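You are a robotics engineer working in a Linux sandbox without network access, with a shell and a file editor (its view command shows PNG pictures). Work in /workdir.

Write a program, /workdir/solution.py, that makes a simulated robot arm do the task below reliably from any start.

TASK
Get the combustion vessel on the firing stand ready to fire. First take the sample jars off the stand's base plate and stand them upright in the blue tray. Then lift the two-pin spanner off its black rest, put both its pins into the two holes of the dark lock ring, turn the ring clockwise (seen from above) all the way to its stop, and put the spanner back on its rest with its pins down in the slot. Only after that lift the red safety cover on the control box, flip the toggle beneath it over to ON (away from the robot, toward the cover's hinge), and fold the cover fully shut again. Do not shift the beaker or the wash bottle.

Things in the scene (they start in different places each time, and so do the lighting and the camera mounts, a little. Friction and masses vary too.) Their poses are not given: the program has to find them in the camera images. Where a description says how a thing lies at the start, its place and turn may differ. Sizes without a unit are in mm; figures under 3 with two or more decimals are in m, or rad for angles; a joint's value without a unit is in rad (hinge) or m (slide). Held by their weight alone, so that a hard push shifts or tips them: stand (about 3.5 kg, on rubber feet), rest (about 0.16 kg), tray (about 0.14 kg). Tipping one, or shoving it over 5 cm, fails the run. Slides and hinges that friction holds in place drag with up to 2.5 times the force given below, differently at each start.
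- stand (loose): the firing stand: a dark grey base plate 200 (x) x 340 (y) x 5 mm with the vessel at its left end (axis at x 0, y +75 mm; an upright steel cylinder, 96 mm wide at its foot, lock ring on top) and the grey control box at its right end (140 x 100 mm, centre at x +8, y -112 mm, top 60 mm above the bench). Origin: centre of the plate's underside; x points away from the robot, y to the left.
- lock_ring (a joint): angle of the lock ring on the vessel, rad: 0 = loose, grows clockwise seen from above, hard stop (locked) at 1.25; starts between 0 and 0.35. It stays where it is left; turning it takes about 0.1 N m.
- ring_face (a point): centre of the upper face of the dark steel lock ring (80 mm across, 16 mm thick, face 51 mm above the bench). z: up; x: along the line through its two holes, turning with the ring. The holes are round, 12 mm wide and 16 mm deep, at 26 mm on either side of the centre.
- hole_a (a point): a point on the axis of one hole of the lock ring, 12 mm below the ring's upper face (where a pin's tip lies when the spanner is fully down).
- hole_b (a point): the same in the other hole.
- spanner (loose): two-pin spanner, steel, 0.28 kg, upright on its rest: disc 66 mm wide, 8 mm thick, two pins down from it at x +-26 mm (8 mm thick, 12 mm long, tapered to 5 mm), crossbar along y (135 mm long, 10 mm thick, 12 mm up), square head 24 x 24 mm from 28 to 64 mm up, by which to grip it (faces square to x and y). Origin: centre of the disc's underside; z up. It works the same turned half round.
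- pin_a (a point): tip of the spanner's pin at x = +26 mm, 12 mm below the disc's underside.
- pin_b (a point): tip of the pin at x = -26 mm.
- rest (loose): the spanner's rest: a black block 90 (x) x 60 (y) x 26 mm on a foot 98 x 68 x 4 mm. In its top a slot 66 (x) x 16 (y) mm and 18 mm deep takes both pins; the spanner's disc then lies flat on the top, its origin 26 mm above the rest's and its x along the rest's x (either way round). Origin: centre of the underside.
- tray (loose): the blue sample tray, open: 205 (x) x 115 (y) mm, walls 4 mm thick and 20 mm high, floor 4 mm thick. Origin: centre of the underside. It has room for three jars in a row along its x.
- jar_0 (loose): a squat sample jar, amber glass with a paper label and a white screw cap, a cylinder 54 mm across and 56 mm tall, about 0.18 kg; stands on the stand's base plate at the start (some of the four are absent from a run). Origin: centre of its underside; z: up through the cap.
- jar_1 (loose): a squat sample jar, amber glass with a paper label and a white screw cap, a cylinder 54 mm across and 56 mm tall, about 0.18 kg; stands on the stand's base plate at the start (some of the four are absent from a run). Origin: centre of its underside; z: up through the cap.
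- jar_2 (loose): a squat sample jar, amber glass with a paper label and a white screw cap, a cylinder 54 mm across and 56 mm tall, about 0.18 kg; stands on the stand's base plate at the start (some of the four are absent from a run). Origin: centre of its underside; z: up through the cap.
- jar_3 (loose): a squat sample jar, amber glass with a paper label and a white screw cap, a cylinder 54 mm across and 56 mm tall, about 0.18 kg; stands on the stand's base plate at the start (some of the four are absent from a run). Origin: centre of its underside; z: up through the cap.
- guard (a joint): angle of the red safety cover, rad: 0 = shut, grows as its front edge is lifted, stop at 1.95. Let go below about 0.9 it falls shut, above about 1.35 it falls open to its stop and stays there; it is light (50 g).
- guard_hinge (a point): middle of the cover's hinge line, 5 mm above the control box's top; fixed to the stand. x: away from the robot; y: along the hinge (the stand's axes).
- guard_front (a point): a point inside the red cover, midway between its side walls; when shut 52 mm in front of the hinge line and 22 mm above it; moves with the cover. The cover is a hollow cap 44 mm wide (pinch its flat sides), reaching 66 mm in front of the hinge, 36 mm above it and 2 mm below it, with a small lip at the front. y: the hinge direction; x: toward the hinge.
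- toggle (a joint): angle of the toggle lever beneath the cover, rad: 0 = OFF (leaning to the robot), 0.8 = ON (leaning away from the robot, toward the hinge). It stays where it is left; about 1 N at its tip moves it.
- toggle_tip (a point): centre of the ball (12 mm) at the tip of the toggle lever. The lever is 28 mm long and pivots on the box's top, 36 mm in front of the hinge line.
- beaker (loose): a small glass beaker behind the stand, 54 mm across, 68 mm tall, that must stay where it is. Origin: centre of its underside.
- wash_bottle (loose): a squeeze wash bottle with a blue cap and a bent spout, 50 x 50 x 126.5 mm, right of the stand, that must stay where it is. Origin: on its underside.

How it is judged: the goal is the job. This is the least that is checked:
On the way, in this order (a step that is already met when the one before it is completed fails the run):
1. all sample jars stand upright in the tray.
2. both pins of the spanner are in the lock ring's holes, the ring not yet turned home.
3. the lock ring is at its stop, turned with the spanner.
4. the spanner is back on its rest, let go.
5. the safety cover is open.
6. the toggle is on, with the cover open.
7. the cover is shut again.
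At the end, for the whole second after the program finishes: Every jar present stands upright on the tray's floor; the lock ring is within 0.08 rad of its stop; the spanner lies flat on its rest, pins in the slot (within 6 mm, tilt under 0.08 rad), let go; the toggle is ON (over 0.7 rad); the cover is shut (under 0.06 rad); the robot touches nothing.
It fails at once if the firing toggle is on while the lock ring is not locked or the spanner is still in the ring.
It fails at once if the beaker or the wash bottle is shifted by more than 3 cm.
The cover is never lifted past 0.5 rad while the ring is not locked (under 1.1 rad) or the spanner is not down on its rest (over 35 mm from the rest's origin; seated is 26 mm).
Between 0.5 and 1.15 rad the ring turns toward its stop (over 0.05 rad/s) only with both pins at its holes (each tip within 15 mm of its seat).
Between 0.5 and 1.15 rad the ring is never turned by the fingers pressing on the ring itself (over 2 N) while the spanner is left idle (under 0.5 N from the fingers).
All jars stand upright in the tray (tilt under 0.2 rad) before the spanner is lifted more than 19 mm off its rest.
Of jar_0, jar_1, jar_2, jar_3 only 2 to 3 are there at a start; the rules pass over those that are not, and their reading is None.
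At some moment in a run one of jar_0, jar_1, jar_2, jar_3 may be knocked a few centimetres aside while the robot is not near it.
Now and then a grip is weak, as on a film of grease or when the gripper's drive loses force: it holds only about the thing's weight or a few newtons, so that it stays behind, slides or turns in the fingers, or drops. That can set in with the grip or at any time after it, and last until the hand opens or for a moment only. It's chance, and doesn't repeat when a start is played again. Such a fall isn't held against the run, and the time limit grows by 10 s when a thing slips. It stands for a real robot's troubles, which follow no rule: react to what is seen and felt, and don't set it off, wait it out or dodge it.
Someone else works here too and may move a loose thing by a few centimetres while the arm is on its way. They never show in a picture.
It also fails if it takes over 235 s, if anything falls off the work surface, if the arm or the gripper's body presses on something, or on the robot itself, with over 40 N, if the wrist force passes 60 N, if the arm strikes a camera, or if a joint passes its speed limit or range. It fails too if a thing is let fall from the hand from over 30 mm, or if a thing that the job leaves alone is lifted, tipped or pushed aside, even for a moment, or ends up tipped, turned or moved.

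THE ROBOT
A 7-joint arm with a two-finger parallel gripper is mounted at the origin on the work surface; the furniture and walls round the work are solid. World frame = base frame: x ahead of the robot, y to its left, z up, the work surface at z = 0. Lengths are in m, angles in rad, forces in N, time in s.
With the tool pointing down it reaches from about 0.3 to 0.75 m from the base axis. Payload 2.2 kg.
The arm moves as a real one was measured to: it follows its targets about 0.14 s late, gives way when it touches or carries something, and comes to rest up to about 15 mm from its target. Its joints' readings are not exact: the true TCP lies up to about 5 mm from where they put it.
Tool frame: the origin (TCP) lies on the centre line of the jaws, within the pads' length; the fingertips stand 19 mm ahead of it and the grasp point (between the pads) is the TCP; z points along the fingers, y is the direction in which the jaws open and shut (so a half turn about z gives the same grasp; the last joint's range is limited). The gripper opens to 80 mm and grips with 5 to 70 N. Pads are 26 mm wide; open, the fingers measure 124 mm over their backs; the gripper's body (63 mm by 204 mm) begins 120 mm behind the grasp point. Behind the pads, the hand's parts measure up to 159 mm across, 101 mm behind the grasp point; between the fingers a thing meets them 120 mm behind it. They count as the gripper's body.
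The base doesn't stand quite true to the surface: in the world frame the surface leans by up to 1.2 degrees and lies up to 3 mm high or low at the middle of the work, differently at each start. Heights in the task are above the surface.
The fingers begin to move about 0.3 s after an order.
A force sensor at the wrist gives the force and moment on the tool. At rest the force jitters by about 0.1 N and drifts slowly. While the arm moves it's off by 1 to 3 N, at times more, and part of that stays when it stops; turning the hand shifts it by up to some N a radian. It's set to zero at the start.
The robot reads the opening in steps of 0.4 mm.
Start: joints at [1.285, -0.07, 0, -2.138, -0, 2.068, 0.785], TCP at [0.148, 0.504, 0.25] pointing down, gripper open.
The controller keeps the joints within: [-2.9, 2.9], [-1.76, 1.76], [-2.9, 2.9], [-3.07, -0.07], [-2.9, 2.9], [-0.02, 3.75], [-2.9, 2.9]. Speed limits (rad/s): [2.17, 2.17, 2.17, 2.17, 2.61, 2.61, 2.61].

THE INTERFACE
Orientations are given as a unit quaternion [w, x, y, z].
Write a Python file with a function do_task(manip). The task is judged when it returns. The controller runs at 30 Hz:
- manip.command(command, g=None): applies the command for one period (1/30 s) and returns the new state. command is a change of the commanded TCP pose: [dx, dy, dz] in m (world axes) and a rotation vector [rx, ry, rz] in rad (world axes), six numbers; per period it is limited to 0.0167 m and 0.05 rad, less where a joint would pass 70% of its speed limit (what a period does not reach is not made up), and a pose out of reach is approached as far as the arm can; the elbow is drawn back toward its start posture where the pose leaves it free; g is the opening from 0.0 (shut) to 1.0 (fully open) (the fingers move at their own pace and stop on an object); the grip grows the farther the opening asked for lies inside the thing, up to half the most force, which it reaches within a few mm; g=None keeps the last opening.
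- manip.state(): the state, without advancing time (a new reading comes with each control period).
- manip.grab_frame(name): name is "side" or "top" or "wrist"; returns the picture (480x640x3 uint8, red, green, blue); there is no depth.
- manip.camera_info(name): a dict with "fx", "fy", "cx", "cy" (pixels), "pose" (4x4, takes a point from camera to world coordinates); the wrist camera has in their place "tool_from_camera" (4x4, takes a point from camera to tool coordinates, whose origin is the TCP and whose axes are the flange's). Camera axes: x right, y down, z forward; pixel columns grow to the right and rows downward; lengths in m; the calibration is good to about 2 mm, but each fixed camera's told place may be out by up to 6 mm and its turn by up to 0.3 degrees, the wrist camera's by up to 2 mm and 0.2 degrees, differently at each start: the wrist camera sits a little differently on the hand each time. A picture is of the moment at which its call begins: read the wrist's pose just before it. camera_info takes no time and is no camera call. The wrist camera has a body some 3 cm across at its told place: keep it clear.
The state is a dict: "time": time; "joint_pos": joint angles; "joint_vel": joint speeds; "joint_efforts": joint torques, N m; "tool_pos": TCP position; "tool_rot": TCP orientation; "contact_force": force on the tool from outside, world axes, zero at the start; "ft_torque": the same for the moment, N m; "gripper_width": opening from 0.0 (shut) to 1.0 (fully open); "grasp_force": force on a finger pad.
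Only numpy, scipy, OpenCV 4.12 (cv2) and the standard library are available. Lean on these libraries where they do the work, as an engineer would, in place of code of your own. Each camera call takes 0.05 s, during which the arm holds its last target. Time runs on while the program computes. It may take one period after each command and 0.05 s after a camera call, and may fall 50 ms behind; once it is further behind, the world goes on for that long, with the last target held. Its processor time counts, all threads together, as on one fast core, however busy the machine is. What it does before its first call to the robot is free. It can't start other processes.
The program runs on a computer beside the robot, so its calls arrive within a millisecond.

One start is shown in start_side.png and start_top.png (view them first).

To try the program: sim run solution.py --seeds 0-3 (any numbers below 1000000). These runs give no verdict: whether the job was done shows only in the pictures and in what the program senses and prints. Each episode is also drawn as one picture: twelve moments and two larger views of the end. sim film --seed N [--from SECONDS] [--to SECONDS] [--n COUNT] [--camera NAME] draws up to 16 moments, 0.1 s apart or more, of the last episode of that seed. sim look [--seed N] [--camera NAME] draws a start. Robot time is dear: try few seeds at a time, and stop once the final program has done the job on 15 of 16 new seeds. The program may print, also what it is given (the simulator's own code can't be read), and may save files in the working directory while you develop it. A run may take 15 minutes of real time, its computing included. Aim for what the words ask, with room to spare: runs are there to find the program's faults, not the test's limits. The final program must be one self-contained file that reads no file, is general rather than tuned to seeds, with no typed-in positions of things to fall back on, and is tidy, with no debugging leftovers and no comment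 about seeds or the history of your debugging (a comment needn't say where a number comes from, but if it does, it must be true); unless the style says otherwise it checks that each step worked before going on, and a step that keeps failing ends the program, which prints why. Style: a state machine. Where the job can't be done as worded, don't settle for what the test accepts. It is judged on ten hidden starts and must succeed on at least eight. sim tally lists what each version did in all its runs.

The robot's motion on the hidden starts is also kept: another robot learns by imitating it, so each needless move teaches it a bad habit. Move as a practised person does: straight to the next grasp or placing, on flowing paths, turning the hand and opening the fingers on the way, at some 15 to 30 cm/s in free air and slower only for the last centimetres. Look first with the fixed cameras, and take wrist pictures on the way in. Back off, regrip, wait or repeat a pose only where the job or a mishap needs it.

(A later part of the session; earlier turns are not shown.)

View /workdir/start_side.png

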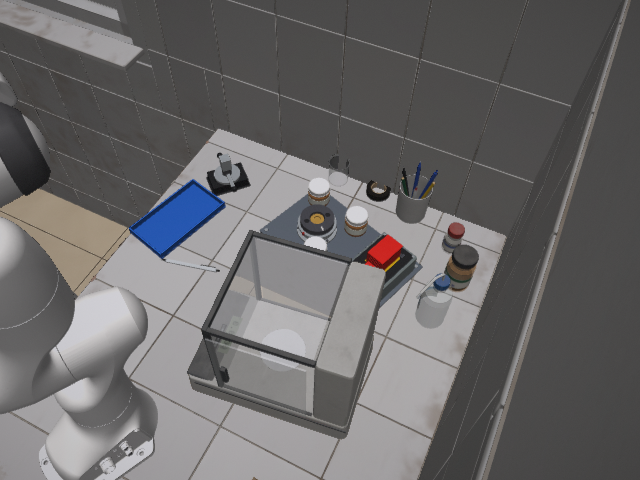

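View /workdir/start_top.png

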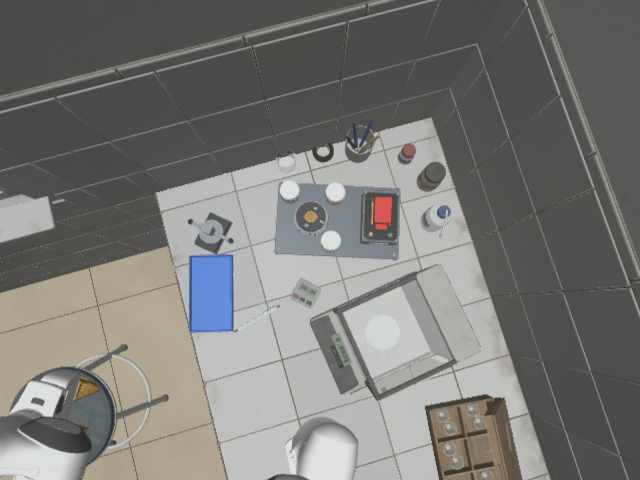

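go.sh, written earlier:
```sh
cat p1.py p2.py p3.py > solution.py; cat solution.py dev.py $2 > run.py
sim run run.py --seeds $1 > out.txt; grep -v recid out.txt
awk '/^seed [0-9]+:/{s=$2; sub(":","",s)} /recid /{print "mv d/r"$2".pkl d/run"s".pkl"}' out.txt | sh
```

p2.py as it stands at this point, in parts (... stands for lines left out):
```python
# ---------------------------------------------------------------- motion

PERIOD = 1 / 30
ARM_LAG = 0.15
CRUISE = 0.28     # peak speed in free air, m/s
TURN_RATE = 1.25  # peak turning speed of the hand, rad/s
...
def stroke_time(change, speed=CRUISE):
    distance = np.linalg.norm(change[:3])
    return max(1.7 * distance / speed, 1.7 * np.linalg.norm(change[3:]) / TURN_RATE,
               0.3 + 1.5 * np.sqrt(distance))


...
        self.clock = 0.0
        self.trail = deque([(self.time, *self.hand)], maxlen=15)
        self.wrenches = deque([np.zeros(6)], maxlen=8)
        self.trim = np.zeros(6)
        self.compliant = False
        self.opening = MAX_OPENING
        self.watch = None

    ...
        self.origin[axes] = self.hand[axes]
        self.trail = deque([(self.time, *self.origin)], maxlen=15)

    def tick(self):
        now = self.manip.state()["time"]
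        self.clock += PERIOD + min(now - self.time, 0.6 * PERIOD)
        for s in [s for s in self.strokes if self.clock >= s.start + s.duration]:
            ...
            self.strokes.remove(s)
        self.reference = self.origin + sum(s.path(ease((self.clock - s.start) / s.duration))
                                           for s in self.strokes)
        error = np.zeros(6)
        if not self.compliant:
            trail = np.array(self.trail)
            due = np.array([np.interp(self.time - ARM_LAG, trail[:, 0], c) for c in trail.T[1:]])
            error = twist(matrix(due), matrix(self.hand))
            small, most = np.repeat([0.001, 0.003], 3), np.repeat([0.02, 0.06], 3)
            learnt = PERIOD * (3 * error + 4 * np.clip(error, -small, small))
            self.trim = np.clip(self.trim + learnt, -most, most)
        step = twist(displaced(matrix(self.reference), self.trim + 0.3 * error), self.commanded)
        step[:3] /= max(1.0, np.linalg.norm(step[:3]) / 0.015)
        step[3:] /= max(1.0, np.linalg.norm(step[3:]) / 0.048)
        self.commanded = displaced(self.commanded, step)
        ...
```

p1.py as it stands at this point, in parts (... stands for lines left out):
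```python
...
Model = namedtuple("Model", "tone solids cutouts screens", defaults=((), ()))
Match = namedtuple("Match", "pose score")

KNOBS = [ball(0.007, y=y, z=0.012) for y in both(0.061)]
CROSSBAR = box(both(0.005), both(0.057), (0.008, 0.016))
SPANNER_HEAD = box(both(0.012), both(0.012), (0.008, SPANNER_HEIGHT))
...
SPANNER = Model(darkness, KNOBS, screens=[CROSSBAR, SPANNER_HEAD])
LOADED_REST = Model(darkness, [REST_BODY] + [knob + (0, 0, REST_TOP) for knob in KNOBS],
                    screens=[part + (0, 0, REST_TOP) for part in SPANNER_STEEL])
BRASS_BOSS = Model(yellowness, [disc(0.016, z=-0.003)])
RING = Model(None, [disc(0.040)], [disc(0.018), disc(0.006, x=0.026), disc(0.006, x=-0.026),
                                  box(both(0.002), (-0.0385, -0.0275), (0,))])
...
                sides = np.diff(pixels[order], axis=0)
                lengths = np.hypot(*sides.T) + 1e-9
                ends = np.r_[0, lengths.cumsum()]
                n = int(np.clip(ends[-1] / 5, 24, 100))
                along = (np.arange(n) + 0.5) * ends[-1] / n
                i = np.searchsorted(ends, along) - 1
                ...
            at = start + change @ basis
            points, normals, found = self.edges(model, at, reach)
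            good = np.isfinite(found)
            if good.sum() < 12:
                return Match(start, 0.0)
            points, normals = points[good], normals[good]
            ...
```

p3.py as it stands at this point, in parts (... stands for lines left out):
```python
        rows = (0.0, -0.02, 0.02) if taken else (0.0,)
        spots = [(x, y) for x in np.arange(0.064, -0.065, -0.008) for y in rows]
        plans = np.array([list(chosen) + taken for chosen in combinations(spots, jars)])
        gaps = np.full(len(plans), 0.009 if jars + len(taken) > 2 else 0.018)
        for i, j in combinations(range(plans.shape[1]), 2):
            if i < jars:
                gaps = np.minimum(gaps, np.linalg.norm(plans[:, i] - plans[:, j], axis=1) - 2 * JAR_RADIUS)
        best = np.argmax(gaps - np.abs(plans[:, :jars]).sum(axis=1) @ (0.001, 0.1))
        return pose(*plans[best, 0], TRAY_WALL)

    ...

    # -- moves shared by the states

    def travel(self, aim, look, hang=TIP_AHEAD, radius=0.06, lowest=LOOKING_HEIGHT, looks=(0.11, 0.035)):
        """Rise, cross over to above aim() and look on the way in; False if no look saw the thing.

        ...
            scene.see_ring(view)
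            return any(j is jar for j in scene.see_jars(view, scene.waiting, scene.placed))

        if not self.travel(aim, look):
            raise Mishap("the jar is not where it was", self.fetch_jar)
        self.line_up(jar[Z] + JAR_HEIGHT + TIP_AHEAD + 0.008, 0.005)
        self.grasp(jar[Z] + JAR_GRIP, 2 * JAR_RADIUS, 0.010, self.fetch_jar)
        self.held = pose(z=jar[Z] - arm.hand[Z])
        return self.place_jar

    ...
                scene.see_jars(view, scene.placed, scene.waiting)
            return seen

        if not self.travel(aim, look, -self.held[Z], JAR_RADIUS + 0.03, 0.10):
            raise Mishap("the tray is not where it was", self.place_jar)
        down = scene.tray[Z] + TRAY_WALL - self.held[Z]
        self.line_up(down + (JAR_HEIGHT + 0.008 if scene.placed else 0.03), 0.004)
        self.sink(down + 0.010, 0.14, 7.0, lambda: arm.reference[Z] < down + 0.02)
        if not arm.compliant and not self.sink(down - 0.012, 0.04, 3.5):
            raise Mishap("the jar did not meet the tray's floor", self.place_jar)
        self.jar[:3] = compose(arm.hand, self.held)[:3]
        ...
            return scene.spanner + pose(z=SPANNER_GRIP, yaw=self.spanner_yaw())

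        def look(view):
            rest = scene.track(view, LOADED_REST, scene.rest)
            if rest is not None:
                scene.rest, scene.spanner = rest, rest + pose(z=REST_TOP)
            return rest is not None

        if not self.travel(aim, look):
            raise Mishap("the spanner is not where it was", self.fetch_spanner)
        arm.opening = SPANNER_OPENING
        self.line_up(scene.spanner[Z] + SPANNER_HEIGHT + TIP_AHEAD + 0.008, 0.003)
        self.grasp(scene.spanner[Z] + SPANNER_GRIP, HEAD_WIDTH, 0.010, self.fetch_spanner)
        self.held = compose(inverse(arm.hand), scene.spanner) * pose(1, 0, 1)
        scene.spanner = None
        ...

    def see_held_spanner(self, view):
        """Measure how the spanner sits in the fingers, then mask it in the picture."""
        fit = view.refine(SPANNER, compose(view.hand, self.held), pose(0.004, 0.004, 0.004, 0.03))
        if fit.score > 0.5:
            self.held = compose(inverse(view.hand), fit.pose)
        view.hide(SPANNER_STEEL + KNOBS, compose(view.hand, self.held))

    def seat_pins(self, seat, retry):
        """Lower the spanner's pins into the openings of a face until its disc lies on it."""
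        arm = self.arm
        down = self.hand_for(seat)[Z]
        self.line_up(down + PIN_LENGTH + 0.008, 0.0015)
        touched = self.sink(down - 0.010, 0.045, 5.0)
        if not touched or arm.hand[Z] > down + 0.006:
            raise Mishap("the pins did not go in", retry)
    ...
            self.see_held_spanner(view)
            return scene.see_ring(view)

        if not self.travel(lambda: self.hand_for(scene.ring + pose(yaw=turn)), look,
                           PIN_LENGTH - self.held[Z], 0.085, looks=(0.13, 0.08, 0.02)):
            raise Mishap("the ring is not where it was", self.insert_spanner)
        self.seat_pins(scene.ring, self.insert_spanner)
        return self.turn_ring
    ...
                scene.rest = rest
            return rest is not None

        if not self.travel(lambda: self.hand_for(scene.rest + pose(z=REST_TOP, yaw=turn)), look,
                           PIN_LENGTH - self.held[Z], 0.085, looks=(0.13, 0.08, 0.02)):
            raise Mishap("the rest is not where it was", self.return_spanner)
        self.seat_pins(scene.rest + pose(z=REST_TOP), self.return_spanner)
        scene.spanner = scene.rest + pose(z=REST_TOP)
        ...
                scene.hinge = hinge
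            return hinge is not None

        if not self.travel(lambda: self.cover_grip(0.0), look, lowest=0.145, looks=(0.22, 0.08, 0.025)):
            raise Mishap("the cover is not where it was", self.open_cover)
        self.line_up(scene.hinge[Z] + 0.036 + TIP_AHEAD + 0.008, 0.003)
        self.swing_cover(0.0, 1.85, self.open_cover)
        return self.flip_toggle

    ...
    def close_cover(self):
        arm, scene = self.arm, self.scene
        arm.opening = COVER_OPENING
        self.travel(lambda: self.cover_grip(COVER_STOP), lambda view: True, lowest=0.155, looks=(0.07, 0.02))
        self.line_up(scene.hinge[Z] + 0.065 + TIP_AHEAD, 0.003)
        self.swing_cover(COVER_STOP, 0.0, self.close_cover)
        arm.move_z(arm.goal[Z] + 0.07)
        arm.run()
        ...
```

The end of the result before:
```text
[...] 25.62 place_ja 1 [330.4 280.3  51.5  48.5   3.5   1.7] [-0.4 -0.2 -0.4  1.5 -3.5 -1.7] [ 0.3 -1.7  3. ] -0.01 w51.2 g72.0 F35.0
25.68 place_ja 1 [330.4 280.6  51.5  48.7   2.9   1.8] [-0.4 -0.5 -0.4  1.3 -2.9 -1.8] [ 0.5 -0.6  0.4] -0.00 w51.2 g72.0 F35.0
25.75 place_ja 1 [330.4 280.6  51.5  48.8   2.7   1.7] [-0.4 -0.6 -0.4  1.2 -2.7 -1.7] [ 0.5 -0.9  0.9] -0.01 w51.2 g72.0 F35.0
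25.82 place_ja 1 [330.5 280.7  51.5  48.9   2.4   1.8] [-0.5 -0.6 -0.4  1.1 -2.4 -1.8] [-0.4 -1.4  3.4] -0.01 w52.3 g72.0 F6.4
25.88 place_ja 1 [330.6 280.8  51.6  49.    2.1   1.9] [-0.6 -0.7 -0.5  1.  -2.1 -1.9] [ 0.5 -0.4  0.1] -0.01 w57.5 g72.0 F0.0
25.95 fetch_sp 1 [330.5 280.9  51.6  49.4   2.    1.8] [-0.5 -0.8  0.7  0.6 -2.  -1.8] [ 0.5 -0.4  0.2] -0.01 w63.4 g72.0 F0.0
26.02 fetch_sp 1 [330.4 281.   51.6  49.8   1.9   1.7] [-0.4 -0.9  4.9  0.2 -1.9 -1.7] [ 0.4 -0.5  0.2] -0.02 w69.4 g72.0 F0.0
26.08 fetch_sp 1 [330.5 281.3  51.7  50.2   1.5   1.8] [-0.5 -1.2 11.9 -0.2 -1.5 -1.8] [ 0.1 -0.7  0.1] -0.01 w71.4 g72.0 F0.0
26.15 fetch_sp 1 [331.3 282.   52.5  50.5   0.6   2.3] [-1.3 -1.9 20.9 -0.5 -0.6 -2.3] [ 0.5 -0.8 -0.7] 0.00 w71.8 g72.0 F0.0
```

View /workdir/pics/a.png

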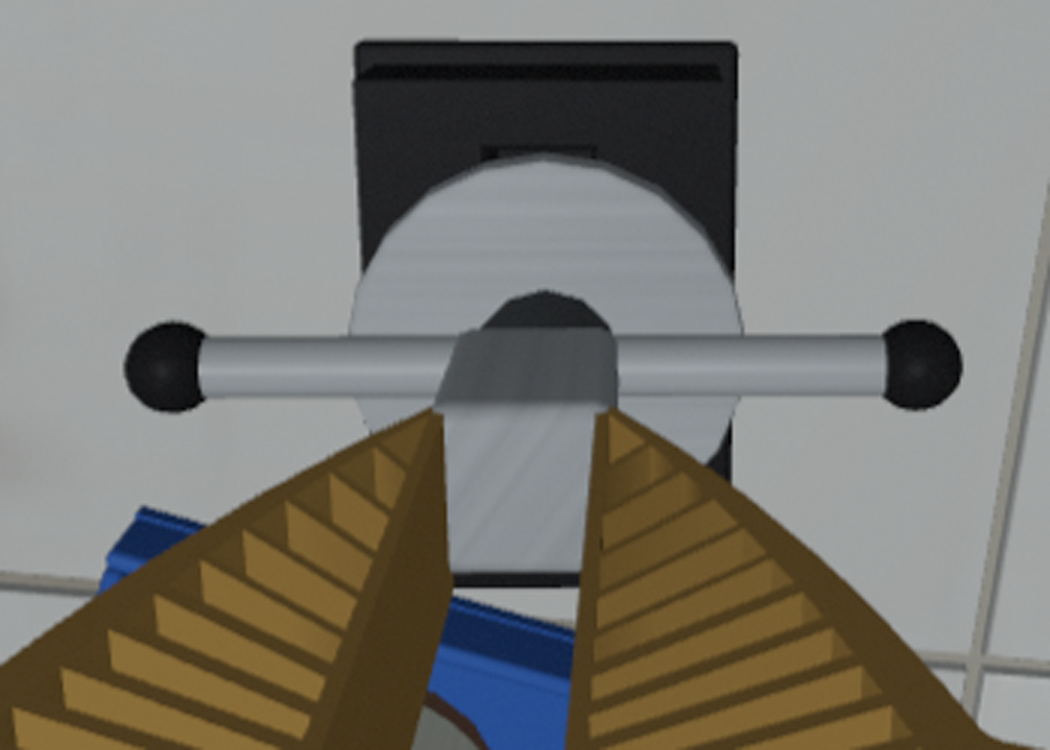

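```bash
cd /workdir; python3 - <<'E'
def edit(fn,pairs):
    s=open(fn).read()
    for a,b in pairs:
        assert a in s,a
        s=s.replace(a,b)
    open(fn,'w').write(s)
edit('p2.py',[('''        error = np.zeros(6)
        if not self.compliant:
            trail = np.array(self.trail)
            due = np.array([np.interp(self.time - ARM_LAG, trail[:, 0], c) for c in trail.T[1:]])
            error = twist(matrix(due), matrix(self.hand))
            small, most = np.repeat([0.001, 0.003], 3), np.repeat([0.02, 0.06], 3)
            learnt = PERIOD * (3 * error + 4 * np.clip(error, -small, small))
            self.trim = np.clip(self.trim + learnt, -most, most)
        step = twist(displaced(matrix(self.reference), self.trim + 0.3 * error), self.commanded)
''','''        self.learn_trim()
        step = twist(displaced(matrix(self.reference), self.trim + 0.4 * self.error), self.commanded)
'''),('''    def tick(self):
''','''    def learn_trim(self):
        """Integrate the tracking error, mainly on the axes that are nearly at rest."""
        if self.compliant:
            self.error = 0.7 * self.error
            return
        trail = np.array(self.trail)
        due = matrix(np.array([np.interp(self.time - ARM_LAG, trail[:, 0], c) for c in trail.T[1:]]))
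        self.error = twist(due, matrix(self.hand))
        unit = np.repeat([0.001, 0.003], 3)
        calm = 1 / (1 + (twist(matrix(self.reference), due) / (7 * unit)) ** 2)
        rate = 3 * self.error + 4 * np.clip(self.error, -unit, unit)
        self.trim = np.clip(self.trim + PERIOD * calm * rate, -20 * unit, 20 * unit)

    def tick(self):
'''),('''        self.trim = np.zeros(6)
''','''        self.trim = np.zeros(6)
        self.error = np.zeros(6)
'''),('ARM_LAG = 0.15','ARM_LAG = 0.16'),('0.3 + 1.5 * np.sqrt(distance)','0.3 + 1.8 * np.sqrt(distance)')])
edit('p1.py',[('ends[-1] / 5','ends[-1] / 4'),('good.sum() < 12','good.sum() < 8'),
('BRASS_BOSS =','''HEAD_EDGE = Model(whiteness, [box(both(0.0115), both(0.012), (SPANNER_HEIGHT - KNOB_Z,))],
                  screens=[box((-0.016, 0.008), both(0.016), (SPANNER_HEIGHT - KNOB_Z,))])
BRASS_BOSS ='''),('KNOBS = [ball(0.007, y=y, z=0.012)','KNOB_Z = 0.012\nKNOBS = [ball(0.007, y=y, z=KNOB_Z)')])
s=open('p3.py').read()
a=s.index('    def travel(');b=s.index('    def sink(')
s=s[:a]+'''    def approach(self, aim, look, gate, tolerance, hang=TIP_AHEAD, radius=0.06,
                 lowest=LOOKING_HEIGHT, looks=(0.06,)):
        """Rise, cross over and start down toward aim() in one sweep, looking on the way in.

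        Returns once the hand is lined up and sinking to gate m above aim(); False if no look saw
        the thing. hang and radius say how far the hand and its load reach below and round the TCP.
        """
        arm, axes = self.arm, [X, Y, YAW, PITCH, ROLL]
        top = self.scene.highest_between(arm.hand, aim(), radius)
        height = max(lowest, top + hang + 0.02, aim()[Z] + gate)
        arm.move_z(height, at_least=stroke_time(aim() - arm.goal) * (arm.goal[Z] > height))
        arm.run(lambda: arm.reference[Z] > min(height - 0.025, top + hang - 0.02))
        arm.move(aim(), axes)
        arm.run(lambda: arm.hand[Z] > min(height - 0.03, top + hang - 0.015), 1.0)
        arm.compliant = False
        seen = False
        for distance in looks:
            arm.run(lambda: self.way_left() < distance)
            seen = look(arm.wrist_view()) or seen
            arm.move(aim(), axes, at_least=min(arm.time_left, 0.6))
            arm.tick()
        arm.run(lambda: self.way_left() < 0.03)
        if seen:
            arm.move_z(aim()[Z] + gate)
        arm.run(lambda: self.way_left() < 0.006)
        if not (look(arm.wrist_view()) or seen):
            return False
        arm.move(aim())
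        arm.tick()

        def lined_up():
            return (self.way_left() < 2 * tolerance and arm.reference[Z] - arm.goal[Z] < 0.025
                    and np.hypot(*arm.error[:2]) < tolerance and np.abs(arm.error[3:]).max() < 10 * tolerance)

        arm.run(lined_up, 2.0)
        return True

    def way_left(self):
        left = self.arm.goal - self.arm.reference
        return max(np.hypot(left[X], left[Y]), 0.08 * abs(left[YAW]))

'''+s[b:]
open('p3.py','w').write(s)
edit('p3.py',[
('''        if not self.travel(aim, look):
            raise Mishap("the jar is not where it was", self.fetch_jar)
        self.line_up(jar[Z] + JAR_HEIGHT + TIP_AHEAD + 0.008, 0.005)
''','''        if not self.approach(aim, look, JAR_HEIGHT - JAR_GRIP + TIP_AHEAD + 0.010, 0.004):
            raise Mishap("the jar is not where it was", self.fetch_jar)
'''),
("self.held = pose(z=jar[Z] - arm.hand[Z])","self.held = compose(inverse(arm.hand), jar) * pose(1, 0, 1)"),
('''        if not self.travel(aim, look, -self.held[Z], JAR_RADIUS + 0.03, 0.10):
''','''        gate = JAR_HEIGHT + 0.008 if scene.placed else TRAY_TOP + 0.012
        if not self.approach(aim, look, gate, 0.003, -self.held[Z], JAR_RADIUS + 0.03, 0.10):
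'''),
('''        self.line_up(down + (JAR_HEIGHT + 0.008 if scene.placed else 0.03), 0.004)
        self.sink(down + 0.010, 0.14, 7.0, lambda: arm.reference[Z] < down + 0.02)
''','''        self.sink(down + 0.012, 0.14, 7.0, lambda: arm.time_left < 0.25)
'''),
('self.sink(down - 0.012, 0.04, 3.5)','self.sink(down - 0.012, 0.035, 3.5)'),
('''        if not self.travel(aim, look):
            raise Mishap("the spanner is not where it was", self.fetch_spanner)
        arm.opening = SPANNER_OPENING
        self.line_up(scene.spanner[Z] + SPANNER_HEIGHT + TIP_AHEAD + 0.008, 0.003)
''','''        if not self.approach(aim, look, SPANNER_HEIGHT - SPANNER_GRIP + TIP_AHEAD + 0.010, 0.003):
            raise Mishap("the spanner is not where it was", self.fetch_spanner)
'''),
('''            rest = scene.track(view, LOADED_REST, scene.rest)
''','''            arm.opening = SPANNER_OPENING
            rest = scene.track(view, LOADED_REST, scene.rest)
'''),
('''        fit = view.refine(SPANNER, compose(view.hand, self.held), pose(0.004, 0.004, 0.004, 0.03))
        if fit.score > 0.5:
            self.held = compose(inverse(view.hand), fit.pose)
''','''        knobs = view.refine(SPANNER, compose(view.hand, self.held), pose(0.005, 0.003, 0.008, 0.03),
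                            (14, 6, 2.5))
        if knobs.score > 0.5:
            axis = compose(knobs.pose, pose(z=KNOB_Z))
            head = view.refine(HEAD_EDGE, axis, pose(pitch=0.1), (12, 3))
            self.held = compose(inverse(view.hand), compose(head.pose, pose(z=-KNOB_Z)))
'''),
('''        self.line_up(down + PIN_LENGTH + 0.008, 0.0015)
''',''),
('''        if not self.travel(lambda: self.hand_for(scene.ring + pose(yaw=turn)), look,
                           PIN_LENGTH - self.held[Z], 0.085, looks=(0.13, 0.08, 0.02)):
''','''        if not self.approach(lambda: self.hand_for(scene.ring + pose(yaw=turn)), look, PIN_LENGTH + 0.008, 0.0012,
                           PIN_LENGTH - self.held[Z], 0.085, looks=(0.09, 0.04)):
'''),
('''        if not self.travel(lambda: self.hand_for(scene.rest + pose(z=REST_TOP, yaw=turn)), look,
                           PIN_LENGTH - self.held[Z], 0.085, looks=(0.13, 0.08, 0.02)):
''','''        if not self.approach(lambda: self.hand_for(scene.rest + pose(z=REST_TOP, yaw=turn)), look, PIN_LENGTH + 0.008, 0.0012,
                           PIN_LENGTH - self.held[Z], 0.085, looks=(0.09, 0.04)):
'''),
('''        if not self.travel(lambda: self.cover_grip(0.0), look, lowest=0.145, looks=(0.22, 0.08, 0.025)):
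''','''        if not self.approach(lambda: self.cover_grip(0.0), look, 0.042, 0.003, lowest=0.145, looks=(0.18, 0.05)):
'''),
('''        self.line_up(scene.hinge[Z] + 0.036 + TIP_AHEAD + 0.008, 0.003)
''',''),
('''        self.travel(lambda: self.cover_grip(COVER_STOP), lambda view: True, lowest=0.155, looks=(0.07, 0.02))
        self.line_up(scene.hinge[Z] + 0.065 + TIP_AHEAD, 0.003)
''','''        self.approach(lambda: self.cover_grip(COVER_STOP), lambda view: True, 0.045, 0.003, lowest=0.155)
'''),
('0.009 if jars + len(taken) > 2','0.006 if jars + len(taken) > 2'),
('''        best = np.argmax(gaps - np.abs(plans[:, :jars]).sum(axis=1) @ (0.001, 0.1))''','''        best = np.argmax(gaps - np.abs(plans[:, :jars]).sum(axis=1) @ (0.001, 0.15))'''),
])
E
sh go.sh 1; python3 an.py 1
```

View /workdir/pics/a.png

View /workdir/pics/b.png

```text
seed 1: ran (52.53 s, 0.31 s of it while the program computed)
  peaks (forces smoothed over 0.04 s; joint_speed as a share of its limit): {'wrist_N': 21.48, 'joint_speed': 0.53}; upsets: ['jar_1 knocked at 34.6 s']
  printed:
    40.8 s, close_cover: the fingers did not close on the thing
    42.8 s, close_cover: the fingers did not close on the thing
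    44.8 s, close_cover: the fingers did not close on the thing
    46.9 s, close_cover: the fingers did not close on the thing
    49.0 s, close_cover: the fingers did not close on the thing
    51.0 s, close_cover: the fingers did not close on the thing
    Stopped: close_cover keeps failing: the fingers did not close on the thing
    end 51.0
seed 1 drawn, picture: /workdir/pics/film_17_1.png
1 run
0.00 survey
0.26 fetch_jar
4.56 place_jar
8.46 touch 16.4 mm above target; off [ 0.9  2.7  0.   0.1 -0.1  5.5]
8.86 fetch_jar
12.29 place_jar
15.99 touch 15.4 mm above target; off [ 0.1 -1.4  0.  -0.7 -1.3 -3.1]
16.39 fetch_spanner
19.56 insert_spanner
22.74 touch 10.1 mm above target; off [ 2.2  0.3  0.  -2.2  1.6  4.7]
22.74 turn_ring
25.14 return_spanner
28.99 touch 12.4 mm above target; off [ 1.   1.   0.   7.7 -1.1  1.9]
29.39 open_cover
35.67 flip_toggle
37.79 close_cover
40.79 close_cover
42.79 close_cover
44.83 close_cover
46.89 close_cover
48.96 close_cover
0 0.0 TRAY [528.5 289.4   0.   46.2   0.    0. ] 1.00
0 0.0 LOADED_REST [ 366.6  290.4    0.  -141.1    0.     0. ] 0.59
0 0.0 BRASS_BOSS [577.2  65.8  51.    0.    0.    0. ] 1.00
0 0.0 COVER [ 589.3 -127.3   65.  -196.1    0.     0. ] 1.00
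2 3.2 CAP [527.8 132.5   5.    0.    0.    0. ] 0.82
3 6.2 TRAY [527.1 280.4  -6.8  45.8   0.    0. ] 0.91
4 6.8 TRAY [526.9 280.3  -5.6  53.9   0.    0. ] 0.98
5 10.6 RING [ 576.5   58.2   48.3 -629.6    0.     0. ] 0.85
6 11.0 RING [ 576.2   58.4   47.6 -632.5    0.     0. ] 0.88
6 11.0 CAP [567.2 -39.4   1.6   0.    0.    0. ] 0.99
7 14.1 TRAY [526.9 281.7  -6.8  41.4   0.    0. ] 0.95
7 14.1 CAP [590.6 285.4   1.5   0.    0.    0. ] 0.77
8 14.5 TRAY [527.3 280.9  -6.2  51.2   0.    0. ] 0.97
8 14.5 CAP [591.  285.7   2.1   0.    0.    0. ] 0.92
9 17.4 LOADED_REST [ 362.3  280.9   -3.  -171.1    0.     0. ] 0.92
10 17.7 LOADED_REST [ 363.4  281.1   -4.6 -168.8    0.     0. ] 0.99
11 21.1 SPANNER [ 487.   144.2   92.2 -454.6   -6.5   -6.1] 1.00
11 21.1 HEAD_EDGE [ 487.   144.3  104.2 -454.6   28.8   -6.1] 1.00
11 21.1 RING [ 577.6   59.5   47.3 -628.9    0.     0. ] 0.92
12 21.4 SPANNER [ 526.   103.8   88.9 -538.7   31.    -8.3] 1.00
12 21.4 HEAD_EDGE [ 526.4  103.7  100.9 -538.7   29.6   -8.3] 1.00
12 21.4 RING [ 577.3   59.9   46.8 -632.6    0.     0. ] 0.97
13 21.7 SPANNER [ 560.1   70.7   90.6 -602.7   13.3   -4.2] 0.88
13 21.7 HEAD_EDGE [ 560.3   70.6  102.6 -602.7   14.8   -4.2] 1.00
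13 21.7 RING [ 577.3   60.    46.8 -640.3    0.     0. ] 0.94
14 26.7 SPANNER [ 451.6  200.6   91.2 -858.4    0.7   -0.1] 0.97
14 26.7 HEAD_EDGE [ 451.6  200.6  103.2 -858.4   -1.3   -0.1] 1.00
14 26.7 REST [ 393.5  279.3   -4.4 -177.7    0.     0. ] 1.00
15 27.1 SPANNER [ 410.2  239.2   88.3 -538.7   -4.4   -3.6] 0.94
15 27.1 HEAD_EDGE [ 410.2  239.2  100.3 -538.7   -3.9   -3.6] 1.00
15 27.1 REST [ 363.3  283.8   -4.5 -169.2    0.     0. ] 1.00
16 27.4 SPANNER [ 378.8  269.1   90.1 -279.    -8.6   -7.2] 0.97
16 27.4 HEAD_EDGE [ 378.7  269.3  102.1 -279.    -8.7   -7.2] 1.00
16 27.4 REST [ 364.2  281.9   -3.6 -169.2    0.     0. ] 0.91
17 31.3 RING [  576.7    60.2    45.5 -1773.6     0.      0. ] 0.94
17 31.3 COVER [ 591.8 -129.8   59.5  -48.6    0.     0. ] 0.00
18 31.9 RING [  576.2    60.9    47.3 -1783.8     0.      0. ] 0.92
18 31.9 COVER [ 588.9 -133.4   57.5 -197.5    0.     0. ] 0.85
19 32.3 COVER [ 586.2 -131.7   60.4 -202.9    0.     0. ] 0.90
```

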